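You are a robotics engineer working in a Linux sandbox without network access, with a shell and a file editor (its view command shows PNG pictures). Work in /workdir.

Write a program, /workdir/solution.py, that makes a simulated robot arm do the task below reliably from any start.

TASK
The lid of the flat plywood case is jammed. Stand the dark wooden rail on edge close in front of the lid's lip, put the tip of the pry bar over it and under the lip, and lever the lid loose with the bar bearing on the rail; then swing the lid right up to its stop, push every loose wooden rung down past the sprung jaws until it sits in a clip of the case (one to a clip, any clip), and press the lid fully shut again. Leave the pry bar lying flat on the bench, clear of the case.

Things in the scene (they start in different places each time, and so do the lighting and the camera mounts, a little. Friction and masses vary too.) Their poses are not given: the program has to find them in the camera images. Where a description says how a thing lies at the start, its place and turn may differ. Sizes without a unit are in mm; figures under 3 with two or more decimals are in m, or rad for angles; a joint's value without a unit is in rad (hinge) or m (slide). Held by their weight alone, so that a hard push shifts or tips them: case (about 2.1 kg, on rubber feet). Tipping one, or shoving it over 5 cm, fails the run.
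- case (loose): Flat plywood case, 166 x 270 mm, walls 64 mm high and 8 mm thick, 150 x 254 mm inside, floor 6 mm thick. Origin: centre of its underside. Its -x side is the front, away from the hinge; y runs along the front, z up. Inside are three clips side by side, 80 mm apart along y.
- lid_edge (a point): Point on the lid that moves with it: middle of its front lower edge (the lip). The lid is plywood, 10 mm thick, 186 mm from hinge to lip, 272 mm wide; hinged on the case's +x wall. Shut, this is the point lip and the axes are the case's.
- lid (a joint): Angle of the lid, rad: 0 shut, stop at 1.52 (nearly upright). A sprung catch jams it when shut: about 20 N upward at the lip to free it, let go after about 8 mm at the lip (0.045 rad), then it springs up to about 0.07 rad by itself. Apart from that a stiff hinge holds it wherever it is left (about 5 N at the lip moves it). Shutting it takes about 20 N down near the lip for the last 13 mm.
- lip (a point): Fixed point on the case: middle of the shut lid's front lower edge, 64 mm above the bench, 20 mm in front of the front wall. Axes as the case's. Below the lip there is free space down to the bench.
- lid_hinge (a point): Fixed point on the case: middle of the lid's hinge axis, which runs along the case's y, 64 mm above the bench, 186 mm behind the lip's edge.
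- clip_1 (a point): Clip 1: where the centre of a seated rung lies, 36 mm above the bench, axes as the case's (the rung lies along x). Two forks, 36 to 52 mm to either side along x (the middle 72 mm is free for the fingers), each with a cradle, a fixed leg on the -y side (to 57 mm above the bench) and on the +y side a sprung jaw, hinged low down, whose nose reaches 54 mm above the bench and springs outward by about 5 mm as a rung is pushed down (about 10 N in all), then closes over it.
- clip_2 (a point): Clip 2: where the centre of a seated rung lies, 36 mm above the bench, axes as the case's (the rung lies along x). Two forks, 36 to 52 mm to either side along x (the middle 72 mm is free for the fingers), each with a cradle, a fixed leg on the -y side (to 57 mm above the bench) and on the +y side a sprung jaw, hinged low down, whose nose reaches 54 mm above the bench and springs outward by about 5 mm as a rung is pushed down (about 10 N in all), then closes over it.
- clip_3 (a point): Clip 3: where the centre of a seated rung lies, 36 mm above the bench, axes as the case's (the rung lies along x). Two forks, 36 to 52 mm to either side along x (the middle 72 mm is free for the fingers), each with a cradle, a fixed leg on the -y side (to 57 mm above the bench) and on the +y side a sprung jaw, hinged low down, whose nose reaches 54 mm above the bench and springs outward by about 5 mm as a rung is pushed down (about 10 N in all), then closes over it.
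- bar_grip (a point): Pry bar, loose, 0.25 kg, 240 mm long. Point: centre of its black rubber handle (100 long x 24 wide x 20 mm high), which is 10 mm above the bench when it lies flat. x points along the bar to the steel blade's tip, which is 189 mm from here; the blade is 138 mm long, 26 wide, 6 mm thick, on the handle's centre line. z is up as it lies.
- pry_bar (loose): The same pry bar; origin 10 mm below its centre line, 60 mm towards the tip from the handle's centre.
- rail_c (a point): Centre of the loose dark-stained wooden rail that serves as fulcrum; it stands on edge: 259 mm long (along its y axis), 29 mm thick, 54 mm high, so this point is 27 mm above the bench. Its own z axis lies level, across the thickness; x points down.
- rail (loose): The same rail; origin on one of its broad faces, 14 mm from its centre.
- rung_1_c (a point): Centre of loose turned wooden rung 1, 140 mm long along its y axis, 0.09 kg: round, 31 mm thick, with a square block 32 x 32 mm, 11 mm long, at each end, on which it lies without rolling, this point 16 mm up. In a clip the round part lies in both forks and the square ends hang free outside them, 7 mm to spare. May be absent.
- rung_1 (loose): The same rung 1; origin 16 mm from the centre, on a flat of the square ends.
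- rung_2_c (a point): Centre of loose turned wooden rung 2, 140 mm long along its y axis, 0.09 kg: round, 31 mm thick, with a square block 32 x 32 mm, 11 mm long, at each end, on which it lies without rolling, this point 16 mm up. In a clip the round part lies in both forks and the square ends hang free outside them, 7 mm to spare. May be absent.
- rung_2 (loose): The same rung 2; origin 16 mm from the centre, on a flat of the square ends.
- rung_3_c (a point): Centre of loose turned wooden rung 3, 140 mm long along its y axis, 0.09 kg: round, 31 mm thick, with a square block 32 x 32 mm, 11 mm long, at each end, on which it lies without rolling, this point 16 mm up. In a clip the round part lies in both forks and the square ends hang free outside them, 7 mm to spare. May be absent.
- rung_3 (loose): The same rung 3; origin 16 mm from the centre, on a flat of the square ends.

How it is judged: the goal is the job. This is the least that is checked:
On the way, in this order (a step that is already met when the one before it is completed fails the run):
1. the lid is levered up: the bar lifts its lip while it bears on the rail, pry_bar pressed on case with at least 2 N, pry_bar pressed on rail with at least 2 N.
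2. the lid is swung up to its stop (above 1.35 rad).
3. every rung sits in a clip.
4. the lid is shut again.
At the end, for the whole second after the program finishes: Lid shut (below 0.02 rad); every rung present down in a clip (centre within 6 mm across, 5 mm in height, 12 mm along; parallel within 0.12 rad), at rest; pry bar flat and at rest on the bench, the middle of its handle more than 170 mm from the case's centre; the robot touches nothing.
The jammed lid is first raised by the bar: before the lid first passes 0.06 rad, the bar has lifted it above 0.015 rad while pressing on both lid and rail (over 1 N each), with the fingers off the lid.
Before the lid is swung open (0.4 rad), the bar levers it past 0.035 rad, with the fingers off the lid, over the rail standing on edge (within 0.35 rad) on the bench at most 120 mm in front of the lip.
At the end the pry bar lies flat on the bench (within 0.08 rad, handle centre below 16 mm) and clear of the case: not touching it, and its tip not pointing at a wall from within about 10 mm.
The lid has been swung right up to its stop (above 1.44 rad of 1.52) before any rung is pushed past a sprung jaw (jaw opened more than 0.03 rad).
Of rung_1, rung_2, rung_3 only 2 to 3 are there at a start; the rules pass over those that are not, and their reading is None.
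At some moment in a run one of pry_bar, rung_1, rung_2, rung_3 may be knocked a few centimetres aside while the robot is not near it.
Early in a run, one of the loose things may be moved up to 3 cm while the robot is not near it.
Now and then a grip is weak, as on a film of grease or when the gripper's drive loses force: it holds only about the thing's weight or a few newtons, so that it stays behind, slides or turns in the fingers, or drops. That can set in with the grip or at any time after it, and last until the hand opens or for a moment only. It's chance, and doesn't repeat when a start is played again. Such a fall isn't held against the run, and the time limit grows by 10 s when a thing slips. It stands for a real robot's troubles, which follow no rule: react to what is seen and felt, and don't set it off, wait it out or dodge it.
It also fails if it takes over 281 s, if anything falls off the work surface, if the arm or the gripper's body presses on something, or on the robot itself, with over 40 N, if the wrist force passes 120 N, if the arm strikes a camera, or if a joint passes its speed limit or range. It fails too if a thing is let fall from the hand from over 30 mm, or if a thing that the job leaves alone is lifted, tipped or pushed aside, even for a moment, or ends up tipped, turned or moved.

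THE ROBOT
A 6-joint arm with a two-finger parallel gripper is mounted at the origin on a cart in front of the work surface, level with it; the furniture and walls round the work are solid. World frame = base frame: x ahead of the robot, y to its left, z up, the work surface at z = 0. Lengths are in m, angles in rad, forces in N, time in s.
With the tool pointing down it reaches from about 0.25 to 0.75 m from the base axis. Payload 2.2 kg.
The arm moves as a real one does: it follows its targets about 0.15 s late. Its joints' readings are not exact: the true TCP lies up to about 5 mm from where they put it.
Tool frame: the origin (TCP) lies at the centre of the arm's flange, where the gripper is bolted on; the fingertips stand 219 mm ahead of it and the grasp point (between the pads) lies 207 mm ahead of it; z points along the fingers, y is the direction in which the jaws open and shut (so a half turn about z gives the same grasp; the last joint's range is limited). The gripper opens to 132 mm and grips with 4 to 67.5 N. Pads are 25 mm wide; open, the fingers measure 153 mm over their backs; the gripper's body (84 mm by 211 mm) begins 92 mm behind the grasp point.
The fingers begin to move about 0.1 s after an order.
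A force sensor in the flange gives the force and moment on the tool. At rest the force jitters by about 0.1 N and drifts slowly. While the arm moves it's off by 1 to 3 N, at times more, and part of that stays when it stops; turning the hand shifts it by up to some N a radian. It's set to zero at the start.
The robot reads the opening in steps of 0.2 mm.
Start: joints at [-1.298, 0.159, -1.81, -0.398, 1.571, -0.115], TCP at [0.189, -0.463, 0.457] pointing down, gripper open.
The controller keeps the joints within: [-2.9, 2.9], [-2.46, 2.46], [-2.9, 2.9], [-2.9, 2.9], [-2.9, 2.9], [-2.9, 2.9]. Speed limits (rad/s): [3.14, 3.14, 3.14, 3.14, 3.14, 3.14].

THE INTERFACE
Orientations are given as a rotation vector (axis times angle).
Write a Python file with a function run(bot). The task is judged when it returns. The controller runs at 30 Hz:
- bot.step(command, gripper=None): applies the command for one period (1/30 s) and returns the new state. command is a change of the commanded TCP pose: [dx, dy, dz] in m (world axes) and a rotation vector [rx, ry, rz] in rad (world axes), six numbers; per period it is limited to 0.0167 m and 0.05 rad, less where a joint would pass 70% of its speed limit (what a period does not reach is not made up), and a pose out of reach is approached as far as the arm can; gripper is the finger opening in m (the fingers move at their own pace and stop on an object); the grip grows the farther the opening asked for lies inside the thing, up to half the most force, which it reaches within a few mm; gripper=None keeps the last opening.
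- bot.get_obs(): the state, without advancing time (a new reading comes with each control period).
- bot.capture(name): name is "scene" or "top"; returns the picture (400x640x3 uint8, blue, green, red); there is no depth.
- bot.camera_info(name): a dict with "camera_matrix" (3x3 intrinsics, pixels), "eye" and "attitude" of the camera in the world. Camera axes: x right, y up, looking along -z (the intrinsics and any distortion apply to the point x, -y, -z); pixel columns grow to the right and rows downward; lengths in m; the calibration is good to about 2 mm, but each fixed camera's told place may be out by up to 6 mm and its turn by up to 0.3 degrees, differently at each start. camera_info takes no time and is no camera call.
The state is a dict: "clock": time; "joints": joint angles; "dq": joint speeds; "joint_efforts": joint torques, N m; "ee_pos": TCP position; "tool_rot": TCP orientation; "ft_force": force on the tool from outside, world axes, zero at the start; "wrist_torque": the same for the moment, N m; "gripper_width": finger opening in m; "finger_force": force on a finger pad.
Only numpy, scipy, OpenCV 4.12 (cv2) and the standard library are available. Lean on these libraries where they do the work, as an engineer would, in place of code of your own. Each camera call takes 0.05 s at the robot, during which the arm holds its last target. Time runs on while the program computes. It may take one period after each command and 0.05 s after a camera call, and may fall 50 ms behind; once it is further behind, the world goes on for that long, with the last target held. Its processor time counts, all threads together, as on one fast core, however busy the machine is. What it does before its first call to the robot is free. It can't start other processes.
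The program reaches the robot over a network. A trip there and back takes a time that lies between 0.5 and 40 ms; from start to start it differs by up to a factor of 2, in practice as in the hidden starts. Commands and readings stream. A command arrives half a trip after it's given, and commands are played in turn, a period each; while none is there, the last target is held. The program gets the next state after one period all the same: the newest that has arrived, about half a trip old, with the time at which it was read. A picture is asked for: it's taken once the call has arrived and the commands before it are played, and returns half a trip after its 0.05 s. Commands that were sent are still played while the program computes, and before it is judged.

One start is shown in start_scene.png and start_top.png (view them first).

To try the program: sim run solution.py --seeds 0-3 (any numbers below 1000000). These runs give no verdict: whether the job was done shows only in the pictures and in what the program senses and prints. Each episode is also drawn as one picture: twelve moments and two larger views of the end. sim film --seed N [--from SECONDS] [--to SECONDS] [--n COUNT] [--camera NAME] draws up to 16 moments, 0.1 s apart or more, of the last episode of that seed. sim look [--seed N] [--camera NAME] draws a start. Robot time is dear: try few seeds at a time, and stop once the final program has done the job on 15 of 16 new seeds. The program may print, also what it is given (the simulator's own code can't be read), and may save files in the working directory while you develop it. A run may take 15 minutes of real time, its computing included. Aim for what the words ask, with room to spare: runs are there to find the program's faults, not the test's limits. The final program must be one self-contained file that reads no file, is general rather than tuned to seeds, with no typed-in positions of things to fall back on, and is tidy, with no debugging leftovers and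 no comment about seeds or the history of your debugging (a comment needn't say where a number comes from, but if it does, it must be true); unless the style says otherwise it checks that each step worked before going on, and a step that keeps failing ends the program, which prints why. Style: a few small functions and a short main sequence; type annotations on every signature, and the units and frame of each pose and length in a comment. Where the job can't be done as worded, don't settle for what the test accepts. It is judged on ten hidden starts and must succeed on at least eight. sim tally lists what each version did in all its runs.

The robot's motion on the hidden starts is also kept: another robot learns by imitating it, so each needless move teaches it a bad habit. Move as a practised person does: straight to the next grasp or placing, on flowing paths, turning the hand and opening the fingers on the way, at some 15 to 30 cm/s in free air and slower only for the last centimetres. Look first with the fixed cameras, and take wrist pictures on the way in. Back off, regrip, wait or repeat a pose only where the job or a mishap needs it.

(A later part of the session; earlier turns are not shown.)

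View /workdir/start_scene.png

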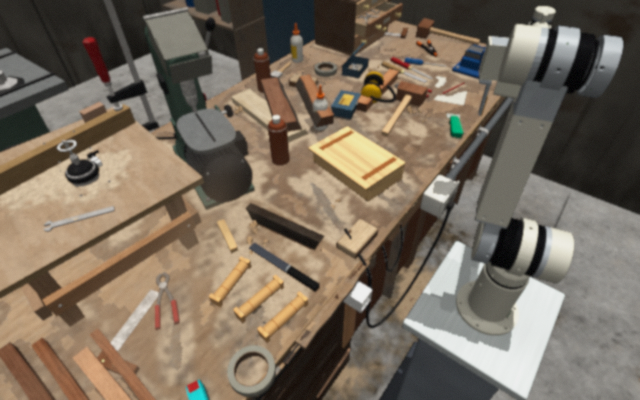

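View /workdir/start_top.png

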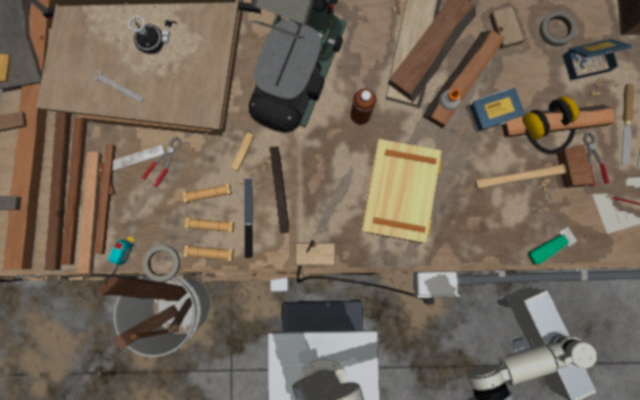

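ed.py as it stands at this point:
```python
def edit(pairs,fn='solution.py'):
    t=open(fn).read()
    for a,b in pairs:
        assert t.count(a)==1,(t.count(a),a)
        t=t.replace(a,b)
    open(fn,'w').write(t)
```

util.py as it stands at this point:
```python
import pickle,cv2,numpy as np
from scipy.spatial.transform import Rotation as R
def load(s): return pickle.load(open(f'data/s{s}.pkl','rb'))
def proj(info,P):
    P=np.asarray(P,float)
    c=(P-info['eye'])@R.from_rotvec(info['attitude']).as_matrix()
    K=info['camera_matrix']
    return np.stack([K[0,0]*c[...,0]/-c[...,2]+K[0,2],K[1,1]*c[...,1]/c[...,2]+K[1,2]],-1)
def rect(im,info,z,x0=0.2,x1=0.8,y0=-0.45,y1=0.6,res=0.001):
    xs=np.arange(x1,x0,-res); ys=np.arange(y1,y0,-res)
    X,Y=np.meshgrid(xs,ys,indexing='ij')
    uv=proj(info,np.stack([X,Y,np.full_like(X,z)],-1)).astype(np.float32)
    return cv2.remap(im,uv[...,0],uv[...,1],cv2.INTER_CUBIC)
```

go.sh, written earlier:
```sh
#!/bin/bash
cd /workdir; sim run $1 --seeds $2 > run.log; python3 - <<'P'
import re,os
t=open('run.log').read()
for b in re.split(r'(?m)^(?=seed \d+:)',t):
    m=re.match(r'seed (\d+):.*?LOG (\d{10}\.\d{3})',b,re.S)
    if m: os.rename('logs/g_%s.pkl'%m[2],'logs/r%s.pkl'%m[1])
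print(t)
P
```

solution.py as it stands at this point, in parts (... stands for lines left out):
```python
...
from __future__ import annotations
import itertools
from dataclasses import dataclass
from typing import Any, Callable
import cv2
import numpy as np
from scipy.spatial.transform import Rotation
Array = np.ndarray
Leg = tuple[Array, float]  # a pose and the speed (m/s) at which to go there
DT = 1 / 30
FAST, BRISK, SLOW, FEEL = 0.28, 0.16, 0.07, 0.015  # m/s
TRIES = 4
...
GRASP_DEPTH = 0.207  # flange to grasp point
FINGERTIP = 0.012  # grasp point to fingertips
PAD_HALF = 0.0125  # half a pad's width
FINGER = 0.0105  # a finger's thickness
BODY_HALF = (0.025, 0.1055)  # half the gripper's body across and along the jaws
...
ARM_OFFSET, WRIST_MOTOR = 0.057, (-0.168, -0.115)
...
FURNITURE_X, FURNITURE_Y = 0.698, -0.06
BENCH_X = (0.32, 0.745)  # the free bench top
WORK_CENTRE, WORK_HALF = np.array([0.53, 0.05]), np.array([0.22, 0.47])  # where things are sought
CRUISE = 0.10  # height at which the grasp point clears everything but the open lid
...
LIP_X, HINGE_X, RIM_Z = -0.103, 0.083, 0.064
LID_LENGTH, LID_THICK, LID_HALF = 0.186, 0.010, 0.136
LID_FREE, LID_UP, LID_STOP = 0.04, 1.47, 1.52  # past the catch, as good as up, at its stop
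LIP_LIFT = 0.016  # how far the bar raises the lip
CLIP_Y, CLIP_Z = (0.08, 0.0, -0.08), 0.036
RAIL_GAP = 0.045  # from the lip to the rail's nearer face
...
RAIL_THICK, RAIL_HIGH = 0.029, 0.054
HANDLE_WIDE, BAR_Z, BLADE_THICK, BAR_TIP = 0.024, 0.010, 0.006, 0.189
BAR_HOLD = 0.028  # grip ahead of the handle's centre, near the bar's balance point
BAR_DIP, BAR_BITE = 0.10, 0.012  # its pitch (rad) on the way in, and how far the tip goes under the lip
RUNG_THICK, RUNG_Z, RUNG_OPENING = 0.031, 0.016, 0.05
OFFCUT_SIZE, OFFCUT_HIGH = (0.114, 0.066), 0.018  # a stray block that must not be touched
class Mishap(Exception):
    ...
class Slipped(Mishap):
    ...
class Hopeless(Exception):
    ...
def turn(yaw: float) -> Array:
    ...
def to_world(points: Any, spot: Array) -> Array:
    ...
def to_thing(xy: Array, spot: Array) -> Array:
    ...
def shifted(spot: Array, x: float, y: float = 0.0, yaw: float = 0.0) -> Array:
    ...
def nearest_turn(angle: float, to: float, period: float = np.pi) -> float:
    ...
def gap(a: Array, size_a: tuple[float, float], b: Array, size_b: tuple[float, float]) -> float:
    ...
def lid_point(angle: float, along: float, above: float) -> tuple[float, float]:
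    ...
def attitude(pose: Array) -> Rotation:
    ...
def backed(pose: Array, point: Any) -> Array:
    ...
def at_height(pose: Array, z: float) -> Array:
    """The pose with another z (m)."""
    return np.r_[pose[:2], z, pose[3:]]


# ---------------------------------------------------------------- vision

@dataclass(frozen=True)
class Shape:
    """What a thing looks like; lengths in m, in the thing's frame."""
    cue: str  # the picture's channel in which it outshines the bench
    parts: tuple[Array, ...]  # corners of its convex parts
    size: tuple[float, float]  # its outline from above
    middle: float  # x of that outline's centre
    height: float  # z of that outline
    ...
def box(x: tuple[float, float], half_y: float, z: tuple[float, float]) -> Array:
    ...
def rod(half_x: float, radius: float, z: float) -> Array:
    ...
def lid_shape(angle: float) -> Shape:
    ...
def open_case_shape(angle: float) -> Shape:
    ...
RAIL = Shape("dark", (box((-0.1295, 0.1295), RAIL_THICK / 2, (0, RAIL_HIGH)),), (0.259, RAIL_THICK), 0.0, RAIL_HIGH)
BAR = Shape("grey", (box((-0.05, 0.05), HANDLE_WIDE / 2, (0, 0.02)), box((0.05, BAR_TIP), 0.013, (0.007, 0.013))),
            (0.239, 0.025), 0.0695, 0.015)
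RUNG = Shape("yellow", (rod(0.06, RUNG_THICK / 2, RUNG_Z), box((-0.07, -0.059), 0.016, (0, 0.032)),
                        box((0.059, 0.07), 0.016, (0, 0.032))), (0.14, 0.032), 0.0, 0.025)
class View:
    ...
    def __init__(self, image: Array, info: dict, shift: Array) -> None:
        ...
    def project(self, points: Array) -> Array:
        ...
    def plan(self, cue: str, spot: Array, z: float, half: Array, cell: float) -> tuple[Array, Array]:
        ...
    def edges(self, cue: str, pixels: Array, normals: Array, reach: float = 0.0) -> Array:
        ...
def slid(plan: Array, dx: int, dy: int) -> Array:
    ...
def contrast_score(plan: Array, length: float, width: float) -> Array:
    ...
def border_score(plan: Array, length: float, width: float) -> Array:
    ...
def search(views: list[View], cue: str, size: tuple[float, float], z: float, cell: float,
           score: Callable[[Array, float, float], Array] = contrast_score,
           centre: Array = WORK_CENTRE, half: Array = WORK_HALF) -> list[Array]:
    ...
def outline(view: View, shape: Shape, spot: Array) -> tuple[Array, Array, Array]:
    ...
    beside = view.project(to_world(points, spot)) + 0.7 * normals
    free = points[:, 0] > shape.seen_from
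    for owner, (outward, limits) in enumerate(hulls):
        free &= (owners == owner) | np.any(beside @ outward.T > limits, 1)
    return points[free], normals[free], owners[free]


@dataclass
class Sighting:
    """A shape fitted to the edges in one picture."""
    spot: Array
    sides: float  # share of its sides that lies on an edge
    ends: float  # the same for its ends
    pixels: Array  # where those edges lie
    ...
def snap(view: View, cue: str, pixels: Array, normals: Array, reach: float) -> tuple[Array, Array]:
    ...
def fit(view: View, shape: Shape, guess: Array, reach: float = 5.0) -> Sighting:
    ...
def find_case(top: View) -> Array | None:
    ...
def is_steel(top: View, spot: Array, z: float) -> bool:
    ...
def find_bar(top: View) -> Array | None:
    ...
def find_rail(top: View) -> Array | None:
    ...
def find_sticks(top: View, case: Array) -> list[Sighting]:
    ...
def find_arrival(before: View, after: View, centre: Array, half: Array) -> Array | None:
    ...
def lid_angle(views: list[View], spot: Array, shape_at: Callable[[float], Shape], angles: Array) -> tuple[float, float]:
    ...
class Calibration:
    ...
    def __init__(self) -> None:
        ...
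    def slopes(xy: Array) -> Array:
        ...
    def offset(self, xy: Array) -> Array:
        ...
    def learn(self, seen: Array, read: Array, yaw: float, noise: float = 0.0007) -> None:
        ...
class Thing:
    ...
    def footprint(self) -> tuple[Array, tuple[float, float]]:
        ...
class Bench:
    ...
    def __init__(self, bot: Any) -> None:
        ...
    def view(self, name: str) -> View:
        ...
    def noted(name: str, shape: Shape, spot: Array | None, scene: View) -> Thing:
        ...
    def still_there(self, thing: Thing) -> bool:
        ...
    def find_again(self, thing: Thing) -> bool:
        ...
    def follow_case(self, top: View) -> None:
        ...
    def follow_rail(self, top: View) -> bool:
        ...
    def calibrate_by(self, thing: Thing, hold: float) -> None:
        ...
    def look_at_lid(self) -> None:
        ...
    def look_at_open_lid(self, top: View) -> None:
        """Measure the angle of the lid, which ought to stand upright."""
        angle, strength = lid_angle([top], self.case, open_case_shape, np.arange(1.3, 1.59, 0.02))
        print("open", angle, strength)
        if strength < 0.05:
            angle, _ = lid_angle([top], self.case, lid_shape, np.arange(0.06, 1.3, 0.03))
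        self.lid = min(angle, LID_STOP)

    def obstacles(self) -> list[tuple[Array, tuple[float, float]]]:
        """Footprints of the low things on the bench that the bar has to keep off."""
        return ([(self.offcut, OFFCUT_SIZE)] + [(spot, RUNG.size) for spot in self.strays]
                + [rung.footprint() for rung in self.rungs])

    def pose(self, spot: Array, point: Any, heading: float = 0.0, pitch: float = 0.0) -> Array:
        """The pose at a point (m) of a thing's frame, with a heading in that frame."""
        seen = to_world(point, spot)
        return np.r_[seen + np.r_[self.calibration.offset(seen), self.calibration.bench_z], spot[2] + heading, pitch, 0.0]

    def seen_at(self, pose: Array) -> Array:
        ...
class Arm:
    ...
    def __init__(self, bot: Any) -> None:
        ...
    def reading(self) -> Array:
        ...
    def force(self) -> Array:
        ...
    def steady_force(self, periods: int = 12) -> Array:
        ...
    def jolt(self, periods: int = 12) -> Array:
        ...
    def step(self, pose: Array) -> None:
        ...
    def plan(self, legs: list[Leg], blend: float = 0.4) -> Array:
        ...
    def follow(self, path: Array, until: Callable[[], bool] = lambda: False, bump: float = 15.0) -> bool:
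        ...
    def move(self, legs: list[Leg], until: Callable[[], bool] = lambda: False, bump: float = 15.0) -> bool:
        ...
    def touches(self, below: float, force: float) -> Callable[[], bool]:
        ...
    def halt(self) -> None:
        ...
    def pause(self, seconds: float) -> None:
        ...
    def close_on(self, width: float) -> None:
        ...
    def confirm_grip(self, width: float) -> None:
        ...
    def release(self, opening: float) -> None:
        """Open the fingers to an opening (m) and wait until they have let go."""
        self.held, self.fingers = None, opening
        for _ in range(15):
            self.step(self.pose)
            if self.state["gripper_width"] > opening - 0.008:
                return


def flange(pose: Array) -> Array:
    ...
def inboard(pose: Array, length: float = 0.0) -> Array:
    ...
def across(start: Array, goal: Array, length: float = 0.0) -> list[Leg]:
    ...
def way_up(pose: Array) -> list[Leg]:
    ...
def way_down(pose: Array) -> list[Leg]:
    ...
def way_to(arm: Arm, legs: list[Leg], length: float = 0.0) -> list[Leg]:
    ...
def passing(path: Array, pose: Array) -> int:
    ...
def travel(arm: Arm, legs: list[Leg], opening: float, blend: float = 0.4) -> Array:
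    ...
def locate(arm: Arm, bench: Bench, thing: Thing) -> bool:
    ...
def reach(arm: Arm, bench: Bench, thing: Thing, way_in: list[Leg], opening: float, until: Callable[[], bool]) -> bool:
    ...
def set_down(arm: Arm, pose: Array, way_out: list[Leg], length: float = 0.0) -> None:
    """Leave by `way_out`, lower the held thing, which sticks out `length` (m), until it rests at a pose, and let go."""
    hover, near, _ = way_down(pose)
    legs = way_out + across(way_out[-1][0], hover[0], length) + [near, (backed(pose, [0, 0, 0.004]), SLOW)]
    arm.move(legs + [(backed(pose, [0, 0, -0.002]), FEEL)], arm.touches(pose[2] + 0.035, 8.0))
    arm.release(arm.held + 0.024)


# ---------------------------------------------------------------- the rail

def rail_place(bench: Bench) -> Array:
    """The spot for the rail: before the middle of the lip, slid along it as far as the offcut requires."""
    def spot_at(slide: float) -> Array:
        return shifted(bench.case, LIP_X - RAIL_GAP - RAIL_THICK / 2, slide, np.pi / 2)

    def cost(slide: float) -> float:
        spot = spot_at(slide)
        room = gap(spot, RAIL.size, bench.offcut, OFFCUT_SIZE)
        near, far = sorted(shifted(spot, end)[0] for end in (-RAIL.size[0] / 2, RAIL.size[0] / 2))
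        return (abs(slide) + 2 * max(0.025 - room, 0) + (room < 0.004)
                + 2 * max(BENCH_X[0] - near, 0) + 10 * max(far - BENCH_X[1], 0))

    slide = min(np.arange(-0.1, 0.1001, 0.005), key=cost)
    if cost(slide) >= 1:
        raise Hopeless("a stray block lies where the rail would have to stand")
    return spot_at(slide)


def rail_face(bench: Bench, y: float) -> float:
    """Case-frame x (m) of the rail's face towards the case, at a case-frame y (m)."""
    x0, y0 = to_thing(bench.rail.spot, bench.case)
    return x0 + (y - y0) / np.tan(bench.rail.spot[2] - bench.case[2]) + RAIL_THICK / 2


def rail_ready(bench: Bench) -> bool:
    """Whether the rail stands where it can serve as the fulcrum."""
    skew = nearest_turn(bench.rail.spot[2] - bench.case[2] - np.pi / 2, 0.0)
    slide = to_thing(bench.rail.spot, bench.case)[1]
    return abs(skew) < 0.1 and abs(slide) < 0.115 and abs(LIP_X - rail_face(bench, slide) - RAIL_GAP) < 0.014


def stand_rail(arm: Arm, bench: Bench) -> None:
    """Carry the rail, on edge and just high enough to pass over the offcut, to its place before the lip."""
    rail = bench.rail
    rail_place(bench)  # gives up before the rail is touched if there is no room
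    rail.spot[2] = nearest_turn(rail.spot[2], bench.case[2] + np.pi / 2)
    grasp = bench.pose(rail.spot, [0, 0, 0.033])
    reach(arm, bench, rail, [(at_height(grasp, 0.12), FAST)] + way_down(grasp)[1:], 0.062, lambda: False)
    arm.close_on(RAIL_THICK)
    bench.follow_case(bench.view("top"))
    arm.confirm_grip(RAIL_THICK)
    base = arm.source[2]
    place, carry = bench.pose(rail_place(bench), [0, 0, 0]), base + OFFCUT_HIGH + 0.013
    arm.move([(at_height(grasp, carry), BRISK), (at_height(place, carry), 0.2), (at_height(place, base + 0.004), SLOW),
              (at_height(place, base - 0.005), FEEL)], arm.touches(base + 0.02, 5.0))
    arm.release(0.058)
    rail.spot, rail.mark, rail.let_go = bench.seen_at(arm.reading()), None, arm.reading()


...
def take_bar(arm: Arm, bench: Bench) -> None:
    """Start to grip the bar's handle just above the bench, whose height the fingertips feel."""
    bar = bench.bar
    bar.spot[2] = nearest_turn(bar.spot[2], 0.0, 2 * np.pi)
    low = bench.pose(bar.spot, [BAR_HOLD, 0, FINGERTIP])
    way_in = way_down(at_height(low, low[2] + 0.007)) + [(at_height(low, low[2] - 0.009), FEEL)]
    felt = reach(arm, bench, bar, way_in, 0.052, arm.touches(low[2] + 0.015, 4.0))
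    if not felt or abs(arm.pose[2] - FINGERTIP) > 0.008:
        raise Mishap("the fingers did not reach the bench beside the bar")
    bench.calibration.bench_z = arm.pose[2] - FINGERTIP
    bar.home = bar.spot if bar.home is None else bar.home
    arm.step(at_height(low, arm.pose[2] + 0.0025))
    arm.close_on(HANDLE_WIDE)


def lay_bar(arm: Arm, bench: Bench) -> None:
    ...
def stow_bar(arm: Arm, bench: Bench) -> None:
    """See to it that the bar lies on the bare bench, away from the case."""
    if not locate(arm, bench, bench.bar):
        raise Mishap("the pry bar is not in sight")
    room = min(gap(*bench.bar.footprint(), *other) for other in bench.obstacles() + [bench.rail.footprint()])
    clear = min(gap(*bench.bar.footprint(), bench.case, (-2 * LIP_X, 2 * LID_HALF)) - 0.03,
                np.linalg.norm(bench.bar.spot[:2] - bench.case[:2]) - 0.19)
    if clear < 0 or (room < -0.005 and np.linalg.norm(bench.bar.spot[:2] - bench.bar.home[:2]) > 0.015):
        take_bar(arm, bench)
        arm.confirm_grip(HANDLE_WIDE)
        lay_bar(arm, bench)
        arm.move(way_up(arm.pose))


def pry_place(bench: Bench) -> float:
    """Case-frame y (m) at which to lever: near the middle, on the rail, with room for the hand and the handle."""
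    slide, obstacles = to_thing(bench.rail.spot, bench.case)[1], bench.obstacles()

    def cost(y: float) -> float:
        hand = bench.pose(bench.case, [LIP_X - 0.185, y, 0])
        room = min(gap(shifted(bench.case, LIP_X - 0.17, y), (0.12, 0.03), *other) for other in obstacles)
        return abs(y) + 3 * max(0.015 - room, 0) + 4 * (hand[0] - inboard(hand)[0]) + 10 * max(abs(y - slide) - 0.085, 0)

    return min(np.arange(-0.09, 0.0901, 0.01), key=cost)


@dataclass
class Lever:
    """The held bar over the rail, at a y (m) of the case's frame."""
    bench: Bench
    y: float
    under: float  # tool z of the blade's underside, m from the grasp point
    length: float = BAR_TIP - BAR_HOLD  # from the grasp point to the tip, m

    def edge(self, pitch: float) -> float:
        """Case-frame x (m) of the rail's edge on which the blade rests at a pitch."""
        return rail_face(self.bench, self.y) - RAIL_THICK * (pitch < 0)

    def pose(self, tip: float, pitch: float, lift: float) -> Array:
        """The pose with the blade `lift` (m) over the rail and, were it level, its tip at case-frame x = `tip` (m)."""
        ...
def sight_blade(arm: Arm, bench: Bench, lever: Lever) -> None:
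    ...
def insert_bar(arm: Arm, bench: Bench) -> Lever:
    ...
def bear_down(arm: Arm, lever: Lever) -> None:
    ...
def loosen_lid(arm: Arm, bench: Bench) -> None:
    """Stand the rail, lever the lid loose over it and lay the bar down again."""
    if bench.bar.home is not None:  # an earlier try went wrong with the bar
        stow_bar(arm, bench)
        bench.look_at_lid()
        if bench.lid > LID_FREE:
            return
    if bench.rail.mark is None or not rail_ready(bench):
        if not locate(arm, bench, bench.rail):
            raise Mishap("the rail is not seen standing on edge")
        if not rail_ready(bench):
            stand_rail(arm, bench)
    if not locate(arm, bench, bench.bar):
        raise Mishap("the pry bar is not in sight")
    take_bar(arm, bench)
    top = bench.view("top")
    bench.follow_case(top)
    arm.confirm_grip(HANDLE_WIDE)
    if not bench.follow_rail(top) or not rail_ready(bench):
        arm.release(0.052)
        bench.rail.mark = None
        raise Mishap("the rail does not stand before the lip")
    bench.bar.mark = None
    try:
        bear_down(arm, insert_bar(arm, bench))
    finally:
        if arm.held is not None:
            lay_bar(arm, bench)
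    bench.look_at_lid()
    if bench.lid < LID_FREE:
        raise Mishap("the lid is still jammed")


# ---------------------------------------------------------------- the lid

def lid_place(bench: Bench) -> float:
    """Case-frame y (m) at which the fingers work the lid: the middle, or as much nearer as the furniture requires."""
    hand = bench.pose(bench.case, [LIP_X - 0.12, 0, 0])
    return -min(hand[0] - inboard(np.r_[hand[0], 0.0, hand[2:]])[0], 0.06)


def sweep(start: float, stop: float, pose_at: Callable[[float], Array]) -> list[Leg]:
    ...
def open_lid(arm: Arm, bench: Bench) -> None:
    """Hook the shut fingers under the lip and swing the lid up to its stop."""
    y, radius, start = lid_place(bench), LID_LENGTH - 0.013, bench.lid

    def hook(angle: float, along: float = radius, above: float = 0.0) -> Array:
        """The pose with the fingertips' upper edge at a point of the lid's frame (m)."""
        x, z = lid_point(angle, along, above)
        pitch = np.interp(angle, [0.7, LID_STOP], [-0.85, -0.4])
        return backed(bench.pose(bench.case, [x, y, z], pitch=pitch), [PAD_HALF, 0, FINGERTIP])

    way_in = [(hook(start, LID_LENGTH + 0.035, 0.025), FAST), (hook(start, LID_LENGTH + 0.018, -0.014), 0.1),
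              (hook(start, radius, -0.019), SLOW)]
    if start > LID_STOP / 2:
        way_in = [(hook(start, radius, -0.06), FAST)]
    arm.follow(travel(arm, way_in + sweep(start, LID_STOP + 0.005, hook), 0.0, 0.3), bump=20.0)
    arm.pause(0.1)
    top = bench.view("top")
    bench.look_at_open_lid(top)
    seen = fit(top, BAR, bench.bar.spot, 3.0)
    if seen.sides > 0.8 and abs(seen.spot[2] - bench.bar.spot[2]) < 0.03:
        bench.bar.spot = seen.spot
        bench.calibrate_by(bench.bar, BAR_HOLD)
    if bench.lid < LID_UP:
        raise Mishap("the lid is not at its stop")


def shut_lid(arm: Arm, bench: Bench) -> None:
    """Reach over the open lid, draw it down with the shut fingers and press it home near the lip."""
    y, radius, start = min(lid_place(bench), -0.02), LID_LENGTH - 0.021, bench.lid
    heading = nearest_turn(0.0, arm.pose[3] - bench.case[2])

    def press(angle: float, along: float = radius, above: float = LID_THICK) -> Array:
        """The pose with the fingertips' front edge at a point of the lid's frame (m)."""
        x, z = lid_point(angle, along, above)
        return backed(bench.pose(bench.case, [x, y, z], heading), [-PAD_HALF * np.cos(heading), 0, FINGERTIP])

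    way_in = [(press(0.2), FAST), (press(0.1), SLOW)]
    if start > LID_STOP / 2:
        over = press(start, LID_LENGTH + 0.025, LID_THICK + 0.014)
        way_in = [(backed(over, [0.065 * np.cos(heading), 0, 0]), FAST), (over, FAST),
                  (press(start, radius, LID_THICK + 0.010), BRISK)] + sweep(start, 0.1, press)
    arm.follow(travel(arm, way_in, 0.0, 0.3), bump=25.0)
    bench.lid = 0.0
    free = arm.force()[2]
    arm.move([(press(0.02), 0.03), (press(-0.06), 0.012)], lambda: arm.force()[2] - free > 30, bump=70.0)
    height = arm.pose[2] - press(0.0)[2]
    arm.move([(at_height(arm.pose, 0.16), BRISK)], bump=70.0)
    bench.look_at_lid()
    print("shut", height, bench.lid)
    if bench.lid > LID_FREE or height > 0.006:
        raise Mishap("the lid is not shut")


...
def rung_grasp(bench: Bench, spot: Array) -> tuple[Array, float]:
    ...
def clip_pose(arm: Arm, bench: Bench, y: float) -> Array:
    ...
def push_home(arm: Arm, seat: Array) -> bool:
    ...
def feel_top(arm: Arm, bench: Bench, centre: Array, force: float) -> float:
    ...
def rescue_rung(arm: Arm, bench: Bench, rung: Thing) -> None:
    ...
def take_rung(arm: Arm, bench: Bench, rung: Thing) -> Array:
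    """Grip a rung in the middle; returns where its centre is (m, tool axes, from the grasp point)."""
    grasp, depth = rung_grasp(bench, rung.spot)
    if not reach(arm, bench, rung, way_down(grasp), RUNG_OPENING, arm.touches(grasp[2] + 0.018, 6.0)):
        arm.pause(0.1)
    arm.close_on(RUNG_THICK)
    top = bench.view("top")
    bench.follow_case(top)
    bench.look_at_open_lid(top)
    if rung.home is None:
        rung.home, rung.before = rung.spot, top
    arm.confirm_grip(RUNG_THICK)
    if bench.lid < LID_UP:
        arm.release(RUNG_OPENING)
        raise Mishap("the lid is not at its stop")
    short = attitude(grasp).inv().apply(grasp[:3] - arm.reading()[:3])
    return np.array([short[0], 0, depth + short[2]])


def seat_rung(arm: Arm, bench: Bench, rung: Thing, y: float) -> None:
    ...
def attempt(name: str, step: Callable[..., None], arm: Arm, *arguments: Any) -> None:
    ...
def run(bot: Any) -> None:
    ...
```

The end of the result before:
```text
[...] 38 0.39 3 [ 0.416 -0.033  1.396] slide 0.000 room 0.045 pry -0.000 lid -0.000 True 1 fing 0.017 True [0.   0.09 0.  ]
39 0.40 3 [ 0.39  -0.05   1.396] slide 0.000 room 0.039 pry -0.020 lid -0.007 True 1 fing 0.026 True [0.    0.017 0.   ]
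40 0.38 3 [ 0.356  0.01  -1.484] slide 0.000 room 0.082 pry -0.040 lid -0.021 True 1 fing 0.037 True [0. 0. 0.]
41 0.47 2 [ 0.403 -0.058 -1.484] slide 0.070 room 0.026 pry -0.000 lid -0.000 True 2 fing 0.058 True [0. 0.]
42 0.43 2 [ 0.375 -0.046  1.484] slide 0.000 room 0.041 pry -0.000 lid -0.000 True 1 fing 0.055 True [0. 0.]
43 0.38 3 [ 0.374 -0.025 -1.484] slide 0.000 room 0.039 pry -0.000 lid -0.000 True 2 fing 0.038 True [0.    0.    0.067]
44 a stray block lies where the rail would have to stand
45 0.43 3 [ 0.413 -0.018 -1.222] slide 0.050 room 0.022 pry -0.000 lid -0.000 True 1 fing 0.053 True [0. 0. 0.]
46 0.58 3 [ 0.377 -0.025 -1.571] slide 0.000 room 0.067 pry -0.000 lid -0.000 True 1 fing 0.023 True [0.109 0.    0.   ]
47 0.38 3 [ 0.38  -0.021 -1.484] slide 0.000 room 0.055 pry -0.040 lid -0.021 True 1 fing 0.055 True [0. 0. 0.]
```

```bash
cd /workdir; python3 - <<'E'
from ed import edit
t=open('solution.py').read()
a=t[t.index('def rail_place'):t.index('def rail_face')]
b=t[t.index('def rail_ready'):t.index('def stand_rail')]
c=t[t.index('def pry_place'):t.index('@dataclass\nclass Lever')]
d=t[t.index('def lid_place'):t.index('def sweep')]
e=t[t.index('    def obstacles'):t.index('    def pose(self, spot')]
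edit([(a,'''def rail_place(bench: Bench) -> Array:
    """The spot for the rail: before the middle of the lip, slid along it and skewed as far as the offcut requires."""
    def cost(spot: Array, slide: float, skew: float) -> float:
        room = gap(spot, RAIL.size, bench.offcut, OFFCUT_SIZE)
        near, far = sorted(shifted(spot, end)[0] for end in (-RAIL.size[0] / 2, RAIL.size[0] / 2))
        return (abs(slide) + 2 * max(abs(slide) - 0.07, 0) + 0.3 * abs(skew) + 2.5 * max(0.022 - room, 0) + (room < 0.006)
                + 2 * max(BENCH_X[0] - near, 0) + 10 * max(far - BENCH_X[1], 0))

    middle = shifted(bench.case, LIP_X - RAIL_GAP - RAIL_THICK / 2, 0.0, np.pi / 2)
    options = [(shifted(shifted(middle, 0, 0, skew), slide), slide, skew)
               for slide in np.arange(-0.12, 0.121, 0.01) for skew in (0.0, -0.07, 0.07, -0.14, 0.14)]
    best = min(options, key=lambda option: cost(*option))
    if cost(*best) >= 1:
        raise Hopeless("a stray block lies where the rail would have to stand")
    return best[0]


'''),(c,''),(d,''),
(b,'''def pry_place(bench: Bench) -> float:
    """Case-frame y (m) at which to work the lid: near the middle, on the rail, with room for the hand and the handle."""
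    slide, obstacles = to_thing(bench.rail.spot, bench.case)[1], bench.obstacles(bench.bar)

    def cost(y: float) -> float:
        hand = bench.pose(bench.case, [LIP_X - 0.185, y, 0])
        room = min(gap(shifted(bench.case, LIP_X - 0.17, y), (0.12, 0.03), *other) for other in obstacles)
        return abs(y) + 3 * max(0.015 - room, 0) + 4 * (hand[0] - inboard(hand)[0]) + 10 * max(abs(y - slide) - 0.085, 0)

    return min(np.arange(-0.09, 0.0901, 0.01), key=cost)


def rail_ready(bench: Bench) -> bool:
    """Whether the rail stands where it can serve as the fulcrum and leaves room for the fingers under the lip."""
    skew = nearest_turn(bench.rail.spot[2] - bench.case[2] - np.pi / 2, 0.0)
    if abs(skew) > 0.18 or abs(to_thing(bench.rail.spot, bench.case)[1]) > 0.135:
        return False
    return -0.010 < LIP_X - rail_face(bench, pry_place(bench)) - RAIL_GAP < 0.014


'''),
(e,'''    def obstacles(self, thing: Thing) -> list[tuple[Array, tuple[float, float]]]:
        """Footprints of all the loose things on the bench but one."""
        return ([(self.offcut, OFFCUT_SIZE)] + [(spot, RUNG.size) for spot in self.strays]
                + [other.footprint() for other in [self.rail, self.bar] + self.rungs if other is not thing])

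    def opening(self, thing: Thing, hold: float, width: float, play: float) -> float:
        """The opening (m) for a thing of a width, gripped `hold` along it: `play` to each side, less if it is crowded."""
        fingers = shifted(thing.spot, hold), (2 * PAD_HALF, width + 2 * FINGER)
        room = min(gap(*fingers, *other) for other in self.obstacles(thing))
        return width + 2 * float(np.clip(room / 2, 0.007, play))

'''),
("for other in bench.obstacles() + [bench.rail.footprint()])","for other in bench.obstacles(bench.bar))"),
("way_in, 0.052, arm.touches","way_in, bench.opening(bar, BAR_HOLD, HANDLE_WIDE, 0.014), arm.touches"),
("        arm.release(0.052)\n","        arm.release(HANDLE_WIDE + 0.016)\n"),
("    arm.release(arm.held + 0.024)","    arm.release(arm.held + 0.016)"),
("    if not reach(arm, bench, rung, way_down(grasp), RUNG_OPENING, arm.touches","    opening = bench.opening(rung, 0.0, RUNG_THICK, (RUNG_OPENING - RUNG_THICK) / 2)\n    if not reach(arm, bench, rung, way_down(grasp), opening, arm.touches"),
("y, radius, start = lid_place(bench), LID_LENGTH - 0.013","y, radius, start = pry_place(bench), LID_LENGTH - 0.013"),
("min(lid_place(bench), -0.02)","min(pry_place(bench), -0.02)"),
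("(hook(start, LID_LENGTH + 0.018, -0.014), 0.1)","(hook(start, LID_LENGTH + 0.010, -0.011), 0.1)"),
("(hook(start, radius, -0.019), SLOW)","(hook(start, radius, -0.017), SLOW)"),
("if self.state[\"gripper_width\"] > opening - 0.008:","if self.state[\"gripper_width\"] > opening - 0.005:"),
])
E
cat > t8.py <<'E'
from util import *
import solution as S, time
np.set_printoptions(precision=3,suppress=True,linewidth=200); cv2.setNumThreads(1)
class B:
    def __init__(s,d): s.d=d;s.k=0
    def capture(s,n): s.k+=1; return s.d[n][int(s.k>2)]
    def camera_info(s,n): return s.d[n+'_info']
import sys
for s in eval(sys.argv[1]):
    try:
        b=S.Bench(B(load(s)))
        t=time.process_time(); p=S.rail_place(b); t=time.process_time()-t; st=[b.still_there(x) for x in [b.rail,b.bar]+b.rungs]; b.rail.spot=p
        t2=time.process_time();y=S.pry_place(b);t2=time.process_time()-t2
        print(s,'%.3f %.3f'%(t,t2),len(b.rungs),b.offcut,'slide %.3f skew %.2f room %.3f pry %.3f gap %.3f'%(S.to_thing(p,b.case)[1],p[2]-b.case[2]-np.pi/2,S.gap(p,S.RAIL.size,b.offcut,S.OFFCUT_SIZE),y,S.LIP_X-S.rail_face(b,y)),all(st),S.rail_ready(b))
    except S.Hopeless as e: print(s,e)
E
python3 t8.py "range(48)"
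```

```text
0 0.012 0.004 2 [ 0.381 -0.026 -1.484] slide 0.000 skew 0.00 room 0.049 pry -0.040 gap 0.045 True True
1 0.008 0.004 2 [ 0.404 -0.022 -1.571] slide 0.060 skew 0.00 room 0.021 pry -0.000 gap 0.045 True True
2 0.008 0.004 2 [ 0.395 -0.047 -1.571] slide 0.000 skew 0.00 room 0.027 pry -0.020 gap 0.045 True True
3 0.008 0.004 2 [ 0.385 -0.054  1.396] slide -0.000 skew 0.00 room 0.026 pry -0.000 gap 0.045 True True
4 0.008 0.004 3 [ 0.378 -0.057 -1.396] slide 0.000 skew 0.00 room 0.059 pry -0.040 gap 0.045 True True
5 0.008 0.004 2 [ 0.37  -0.029  1.484] slide -0.000 skew 0.00 room 0.049 pry -0.010 gap 0.045 True True
6 0.013 0.006 2 [ 0.382 -0.063 -1.309] slide 0.010 skew 0.00 room 0.020 pry -0.000 gap 0.045 True True
7 0.008 0.004 2 [0.375 0.    1.484] slide 0.010 skew 0.00 room 0.025 pry -0.000 gap 0.045 True True
8 0.008 0.005 2 [ 0.376 -0.027 -1.484] slide 0.070 skew 0.00 room 0.026 pry -0.000 gap 0.045 True True
9 0.008 0.004 3 [ 0.424 -0.032  1.484] slide 0.000 skew 0.07 room 0.009 pry -0.000 gap 0.045 True True
10 a stray block lies where the rail would have to stand
11 0.008 0.004 2 [ 0.387 -0.022 -1.222] slide 0.000 skew 0.00 room 0.025 pry -0.030 gap 0.045 True True
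12 0.008 0.005 3 [ 0.385 -0.074  1.309] slide -0.000 skew 0.00 room 0.031 pry -0.030 gap 0.045 True True
13 0.009 0.007 3 [ 0.409 -0.003 -1.309] slide 0.040 skew 0.00 room 0.025 pry -0.000 gap 0.045 True True
14 0.007 0.003 2 [ 0.403 -0.047 -1.484] slide 0.070 skew 0.00 room 0.019 pry -0.000 gap 0.045 True True
15 0.008 0.004 2 [ 0.375 -0.022 -1.484] slide 0.000 skew 0.00 room 0.031 pry -0.010 gap 0.045 True True
16 0.008 0.004 2 [ 0.413 -0.077 -1.309] slide 0.050 skew 0.00 room 0.018 pry -0.000 gap 0.045 True True
17 0.008 0.004 2 [ 0.38  -0.05  -1.396] slide 0.000 skew 0.00 room 0.030 pry -0.000 gap 0.045 True True
18 0.007 0.003 2 [ 0.398  0.005 -1.484] slide 0.000 skew 0.00 room 0.023 pry -0.000 gap 0.045 True True
19 0.008 0.003 2 [ 0.405 -0.071  1.309] slide 0.000 skew 0.00 room 0.039 pry -0.060 gap 0.045 True True
20 0.007 0.003 2 [ 0.358 -0.003 -1.484] slide -0.000 skew 0.00 room 0.039 pry -0.000 gap 0.045 True True
21 0.007 0.004 3 [ 0.396 -0.01  -1.222] slide 0.020 skew 0.00 room 0.022 pry -0.000 gap 0.045 True True
22 0.008 0.005 3 [ 0.392 -0.04  -1.571] slide 0.080 skew 0.00 room 0.012 pry -0.000 gap 0.045 True True
23 0.008 0.004 3 [ 0.391 -0.06  -1.309] slide -0.000 skew 0.00 room 0.039 pry -0.040 gap 0.045 True True
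24 0.008 0.004 3 [ 0.388 -0.048  1.396] slide 0.010 skew 0.00 room 0.021 pry -0.000 gap 0.045 True True
25 0.007 0.004 3 [ 0.394  0.018 -1.396] slide 0.030 skew 0.00 room 0.018 pry -0.000 gap 0.045 True True
26 0.007 0.004 3 [ 0.387 -0.031 -1.484] slide -0.000 skew 0.00 room 0.028 pry -0.000 gap 0.045 True True
27 0.008 0.004 2 [ 0.421 -0.086 -1.396] slide 0.050 skew 0.00 room 0.020 pry -0.000 gap 0.045 True True
28 0.008 0.004 2 [ 0.415  0.008 -1.396] slide 0.030 skew 0.00 room 0.027 pry -0.020 gap 0.045 True True
29 0.008 0.004 2 [ 0.398 -0.047  1.396] slide 0.010 skew 0.00 room 0.026 pry -0.000 gap 0.045 True True
30 0.009 0.004 2 [ 0.412 -0.036 -1.309] slide -0.000 skew 0.00 room 0.018 pry -0.000 gap 0.045 True True
31 0.008 0.006 2 [ 0.398 -0.035 -1.571] slide 0.050 skew 0.00 room 0.024 pry -0.000 gap 0.045 True True
32 0.014 0.006 2 [ 0.401 -0.003 -1.134] slide -0.000 skew 0.00 room 0.017 pry -0.000 gap 0.045 True True
33 0.015 0.007 2 [ 0.395 -0.03  -1.571] slide 0.000 skew 0.00 room 0.037 pry -0.020 gap 0.045 True True
34 0.013 0.006 2 [ 0.373 -0.03  -1.484] slide 0.090 skew 0.00 room 0.013 pry 0.010 gap 0.045 True True
35 0.008 0.004 3 [ 0.417 -0.037  1.484] slide 0.000 skew 0.00 room 0.035 pry -0.000 gap 0.045 True True
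36 0.008 0.004 2 [ 0.377 -0.064 -1.571] slide 0.050 skew 0.00 room 0.021 pry -0.000 gap 0.045 True True
37 0.008 0.004 3 [ 0.371 -0.038 -1.571] slide 0.030 skew 0.00 room 0.019 pry -0.000 gap 0.045 True True
38 0.008 0.004 3 [ 0.416 -0.033  1.396] slide -0.000 skew 0.00 room 0.045 pry -0.000 gap 0.045 True True
39 0.009 0.004 3 [ 0.39  -0.05   1.396] slide -0.000 skew 0.00 room 0.039 pry -0.020 gap 0.045 True True
40 0.008 0.005 3 [ 0.356  0.01  -1.484] slide 0.000 skew 0.00 room 0.082 pry -0.040 gap 0.045 True True
41 0.008 0.005 2 [ 0.403 -0.058 -1.484] slide 0.070 skew 0.00 room 0.026 pry -0.000 gap 0.045 True True
42 0.008 0.005 2 [ 0.375 -0.046  1.484] slide 0.000 skew 0.00 room 0.041 pry -0.000 gap 0.045 True True
43 0.008 0.005 3 [ 0.374 -0.025 -1.484] slide -0.000 skew 0.00 room 0.039 pry -0.000 gap 0.045 True True
44 0.008 0.004 3 [ 0.407 -0.029  1.484] slide 0.110 skew 0.00 room 0.012 pry 0.030 gap 0.045 True True
45 0.008 0.004 3 [ 0.413 -0.018 -1.222] slide 0.050 skew 0.00 room 0.022 pry -0.000 gap 0.045 True True
46 0.008 0.005 3 [ 0.377 -0.025 -1.571] slide 0.000 skew 0.00 room 0.067 pry -0.000 gap 0.045 True True
47 0.008 0.004 3 [ 0.38  -0.021 -1.484] slide 0.000 skew 0.00 room 0.055 pry -0.040 gap 0.045 True True
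```

```bash
cd /workdir; python3 - <<'E'
from ed import edit
edit([("+ 2.5 * max(0.022 - room, 0) + (room < 0.006)\n                + 2 *","+ (room < 0.006)\n                + 2 * max(0.024 - room, 0) + 4 * max(0.015 - room, 0) + 2 *"),
("+ 2 * max(BENCH_X[0] - near, 0) + 10 * max(far","\n                + 2 * max(BENCH_X[0] - near, 0) + 10 * max(far")])
t=open('solution.py').read().replace("0) \n","0)\n"); open('solution.py','w').write(t)
E
python3 t8.py "(9,22,34,44)"; ./go.sh dev.py 21-23
```

```text
9 0.011 0.007 3 [ 0.424 -0.032  1.484] slide 0.000 skew 0.14 room 0.015 pry -0.000 gap 0.045 True True
22 0.009 0.007 3 [ 0.392 -0.04  -1.571] slide 0.090 skew 0.00 room 0.022 pry 0.010 gap 0.045 True True
34 0.013 0.006 2 [ 0.373 -0.03  -1.484] slide 0.090 skew 0.00 room 0.013 pry 0.010 gap 0.045 True True
44 0.012 0.007 3 [ 0.407 -0.029  1.484] slide 0.120 skew 0.00 room 0.021 pry 0.040 gap 0.045 True True
seed 21: ran (61.54 s, 0.25 s of it while the program computed)
  peaks (forces smoothed over 0.04 s; joint_speed as a share of its limit): {'wrist_N': 40.15, 'joint_speed': 0.49}
  printed:
    open 1.5200000000000002 0.0791788175702095
    open 1.5200000000000002 0.11383392661809921
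    dodge 0.041136694100977374 -0.4687812276848913
    push 0.03650176362314612 [-15.5018   9.42    34.4687]
    seating a rung: the rung does not go into its clip
    seating a rung: the hand bumped into something
    open 1.5200000000000002 0.11075928062200546
    dodge 0.04382769834457695 -0.21304090530746386
    dodge 0.03809105902091367 -0.4683571795843665
    push 0.031019578937785286 [-9.6435  8.7615 34.3008]
    seating a rung: the rung does not go into its clip
    open 1.5200000000000002 0.1147381141781807
    dodge 0.044043582593966256 -0.7715839751758333
    dodge 0.038075467237836884 -0.5401236284014277
    push 0.03091246848435105 [-9.6892  9.1637 32.9881]
    seating a rung: the rung does not go into its clip
    stopped: seating a rung failed 4 times
    LOG 1799220418.670
seed 22: ran (60.65 s, 0.63 s of it while the program computed)
  peaks (forces smoothed over 0.04 s; joint_speed as a share of its limit): {'wrist_N': 48.56, 'joint_speed': 0.4}
  printed:
    open 1.5200000000000002 0.08434706926345825
    open 1.5200000000000002 0.10631158947944641
    push 0.00037272802357689316 [-8.5191  8.6971 17.4738]
    open 1.5200000000000002 0.10443729907274246
    push 0.00038655586081107196 [-7.2967  6.9217 17.54  ]
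    open 1.5200000000000002 0.10547130554914474
    push 3.295637530881246e-05 [-3.1984  3.5493 17.7532]
    shut -0.0004556133923787481 0.0
    LOG 1799220428.508
seed 23: ran (73.84 s, 0.9 s of it while the program computed)
  peaks (forces smoothed over 0.04 s; joint_speed as a share of its limit): {'wrist_N': 47.97, 'joint_speed': 0.54}
  printed:
    open 1.5200000000000002 0.13452641665935516
    open 1.5200000000000002 0.16960541903972626
    open 1.5200000000000002 0.16813652217388153
    open 1.5200000000000002 0.16379684209823608
    push -0.0004274986090112842 [-8.7735  6.722  20.8425]
    shut -0.0006503375228844727 0.0
    LOG 1799220438.528
seed 21 drawn, picture: /workdir/pics/film_56_21.png
seed 22 drawn, picture: /workdir/pics/film_56_22.png
seed 23 drawn, picture: /workdir/pics/film_56_23.png
3 run
```

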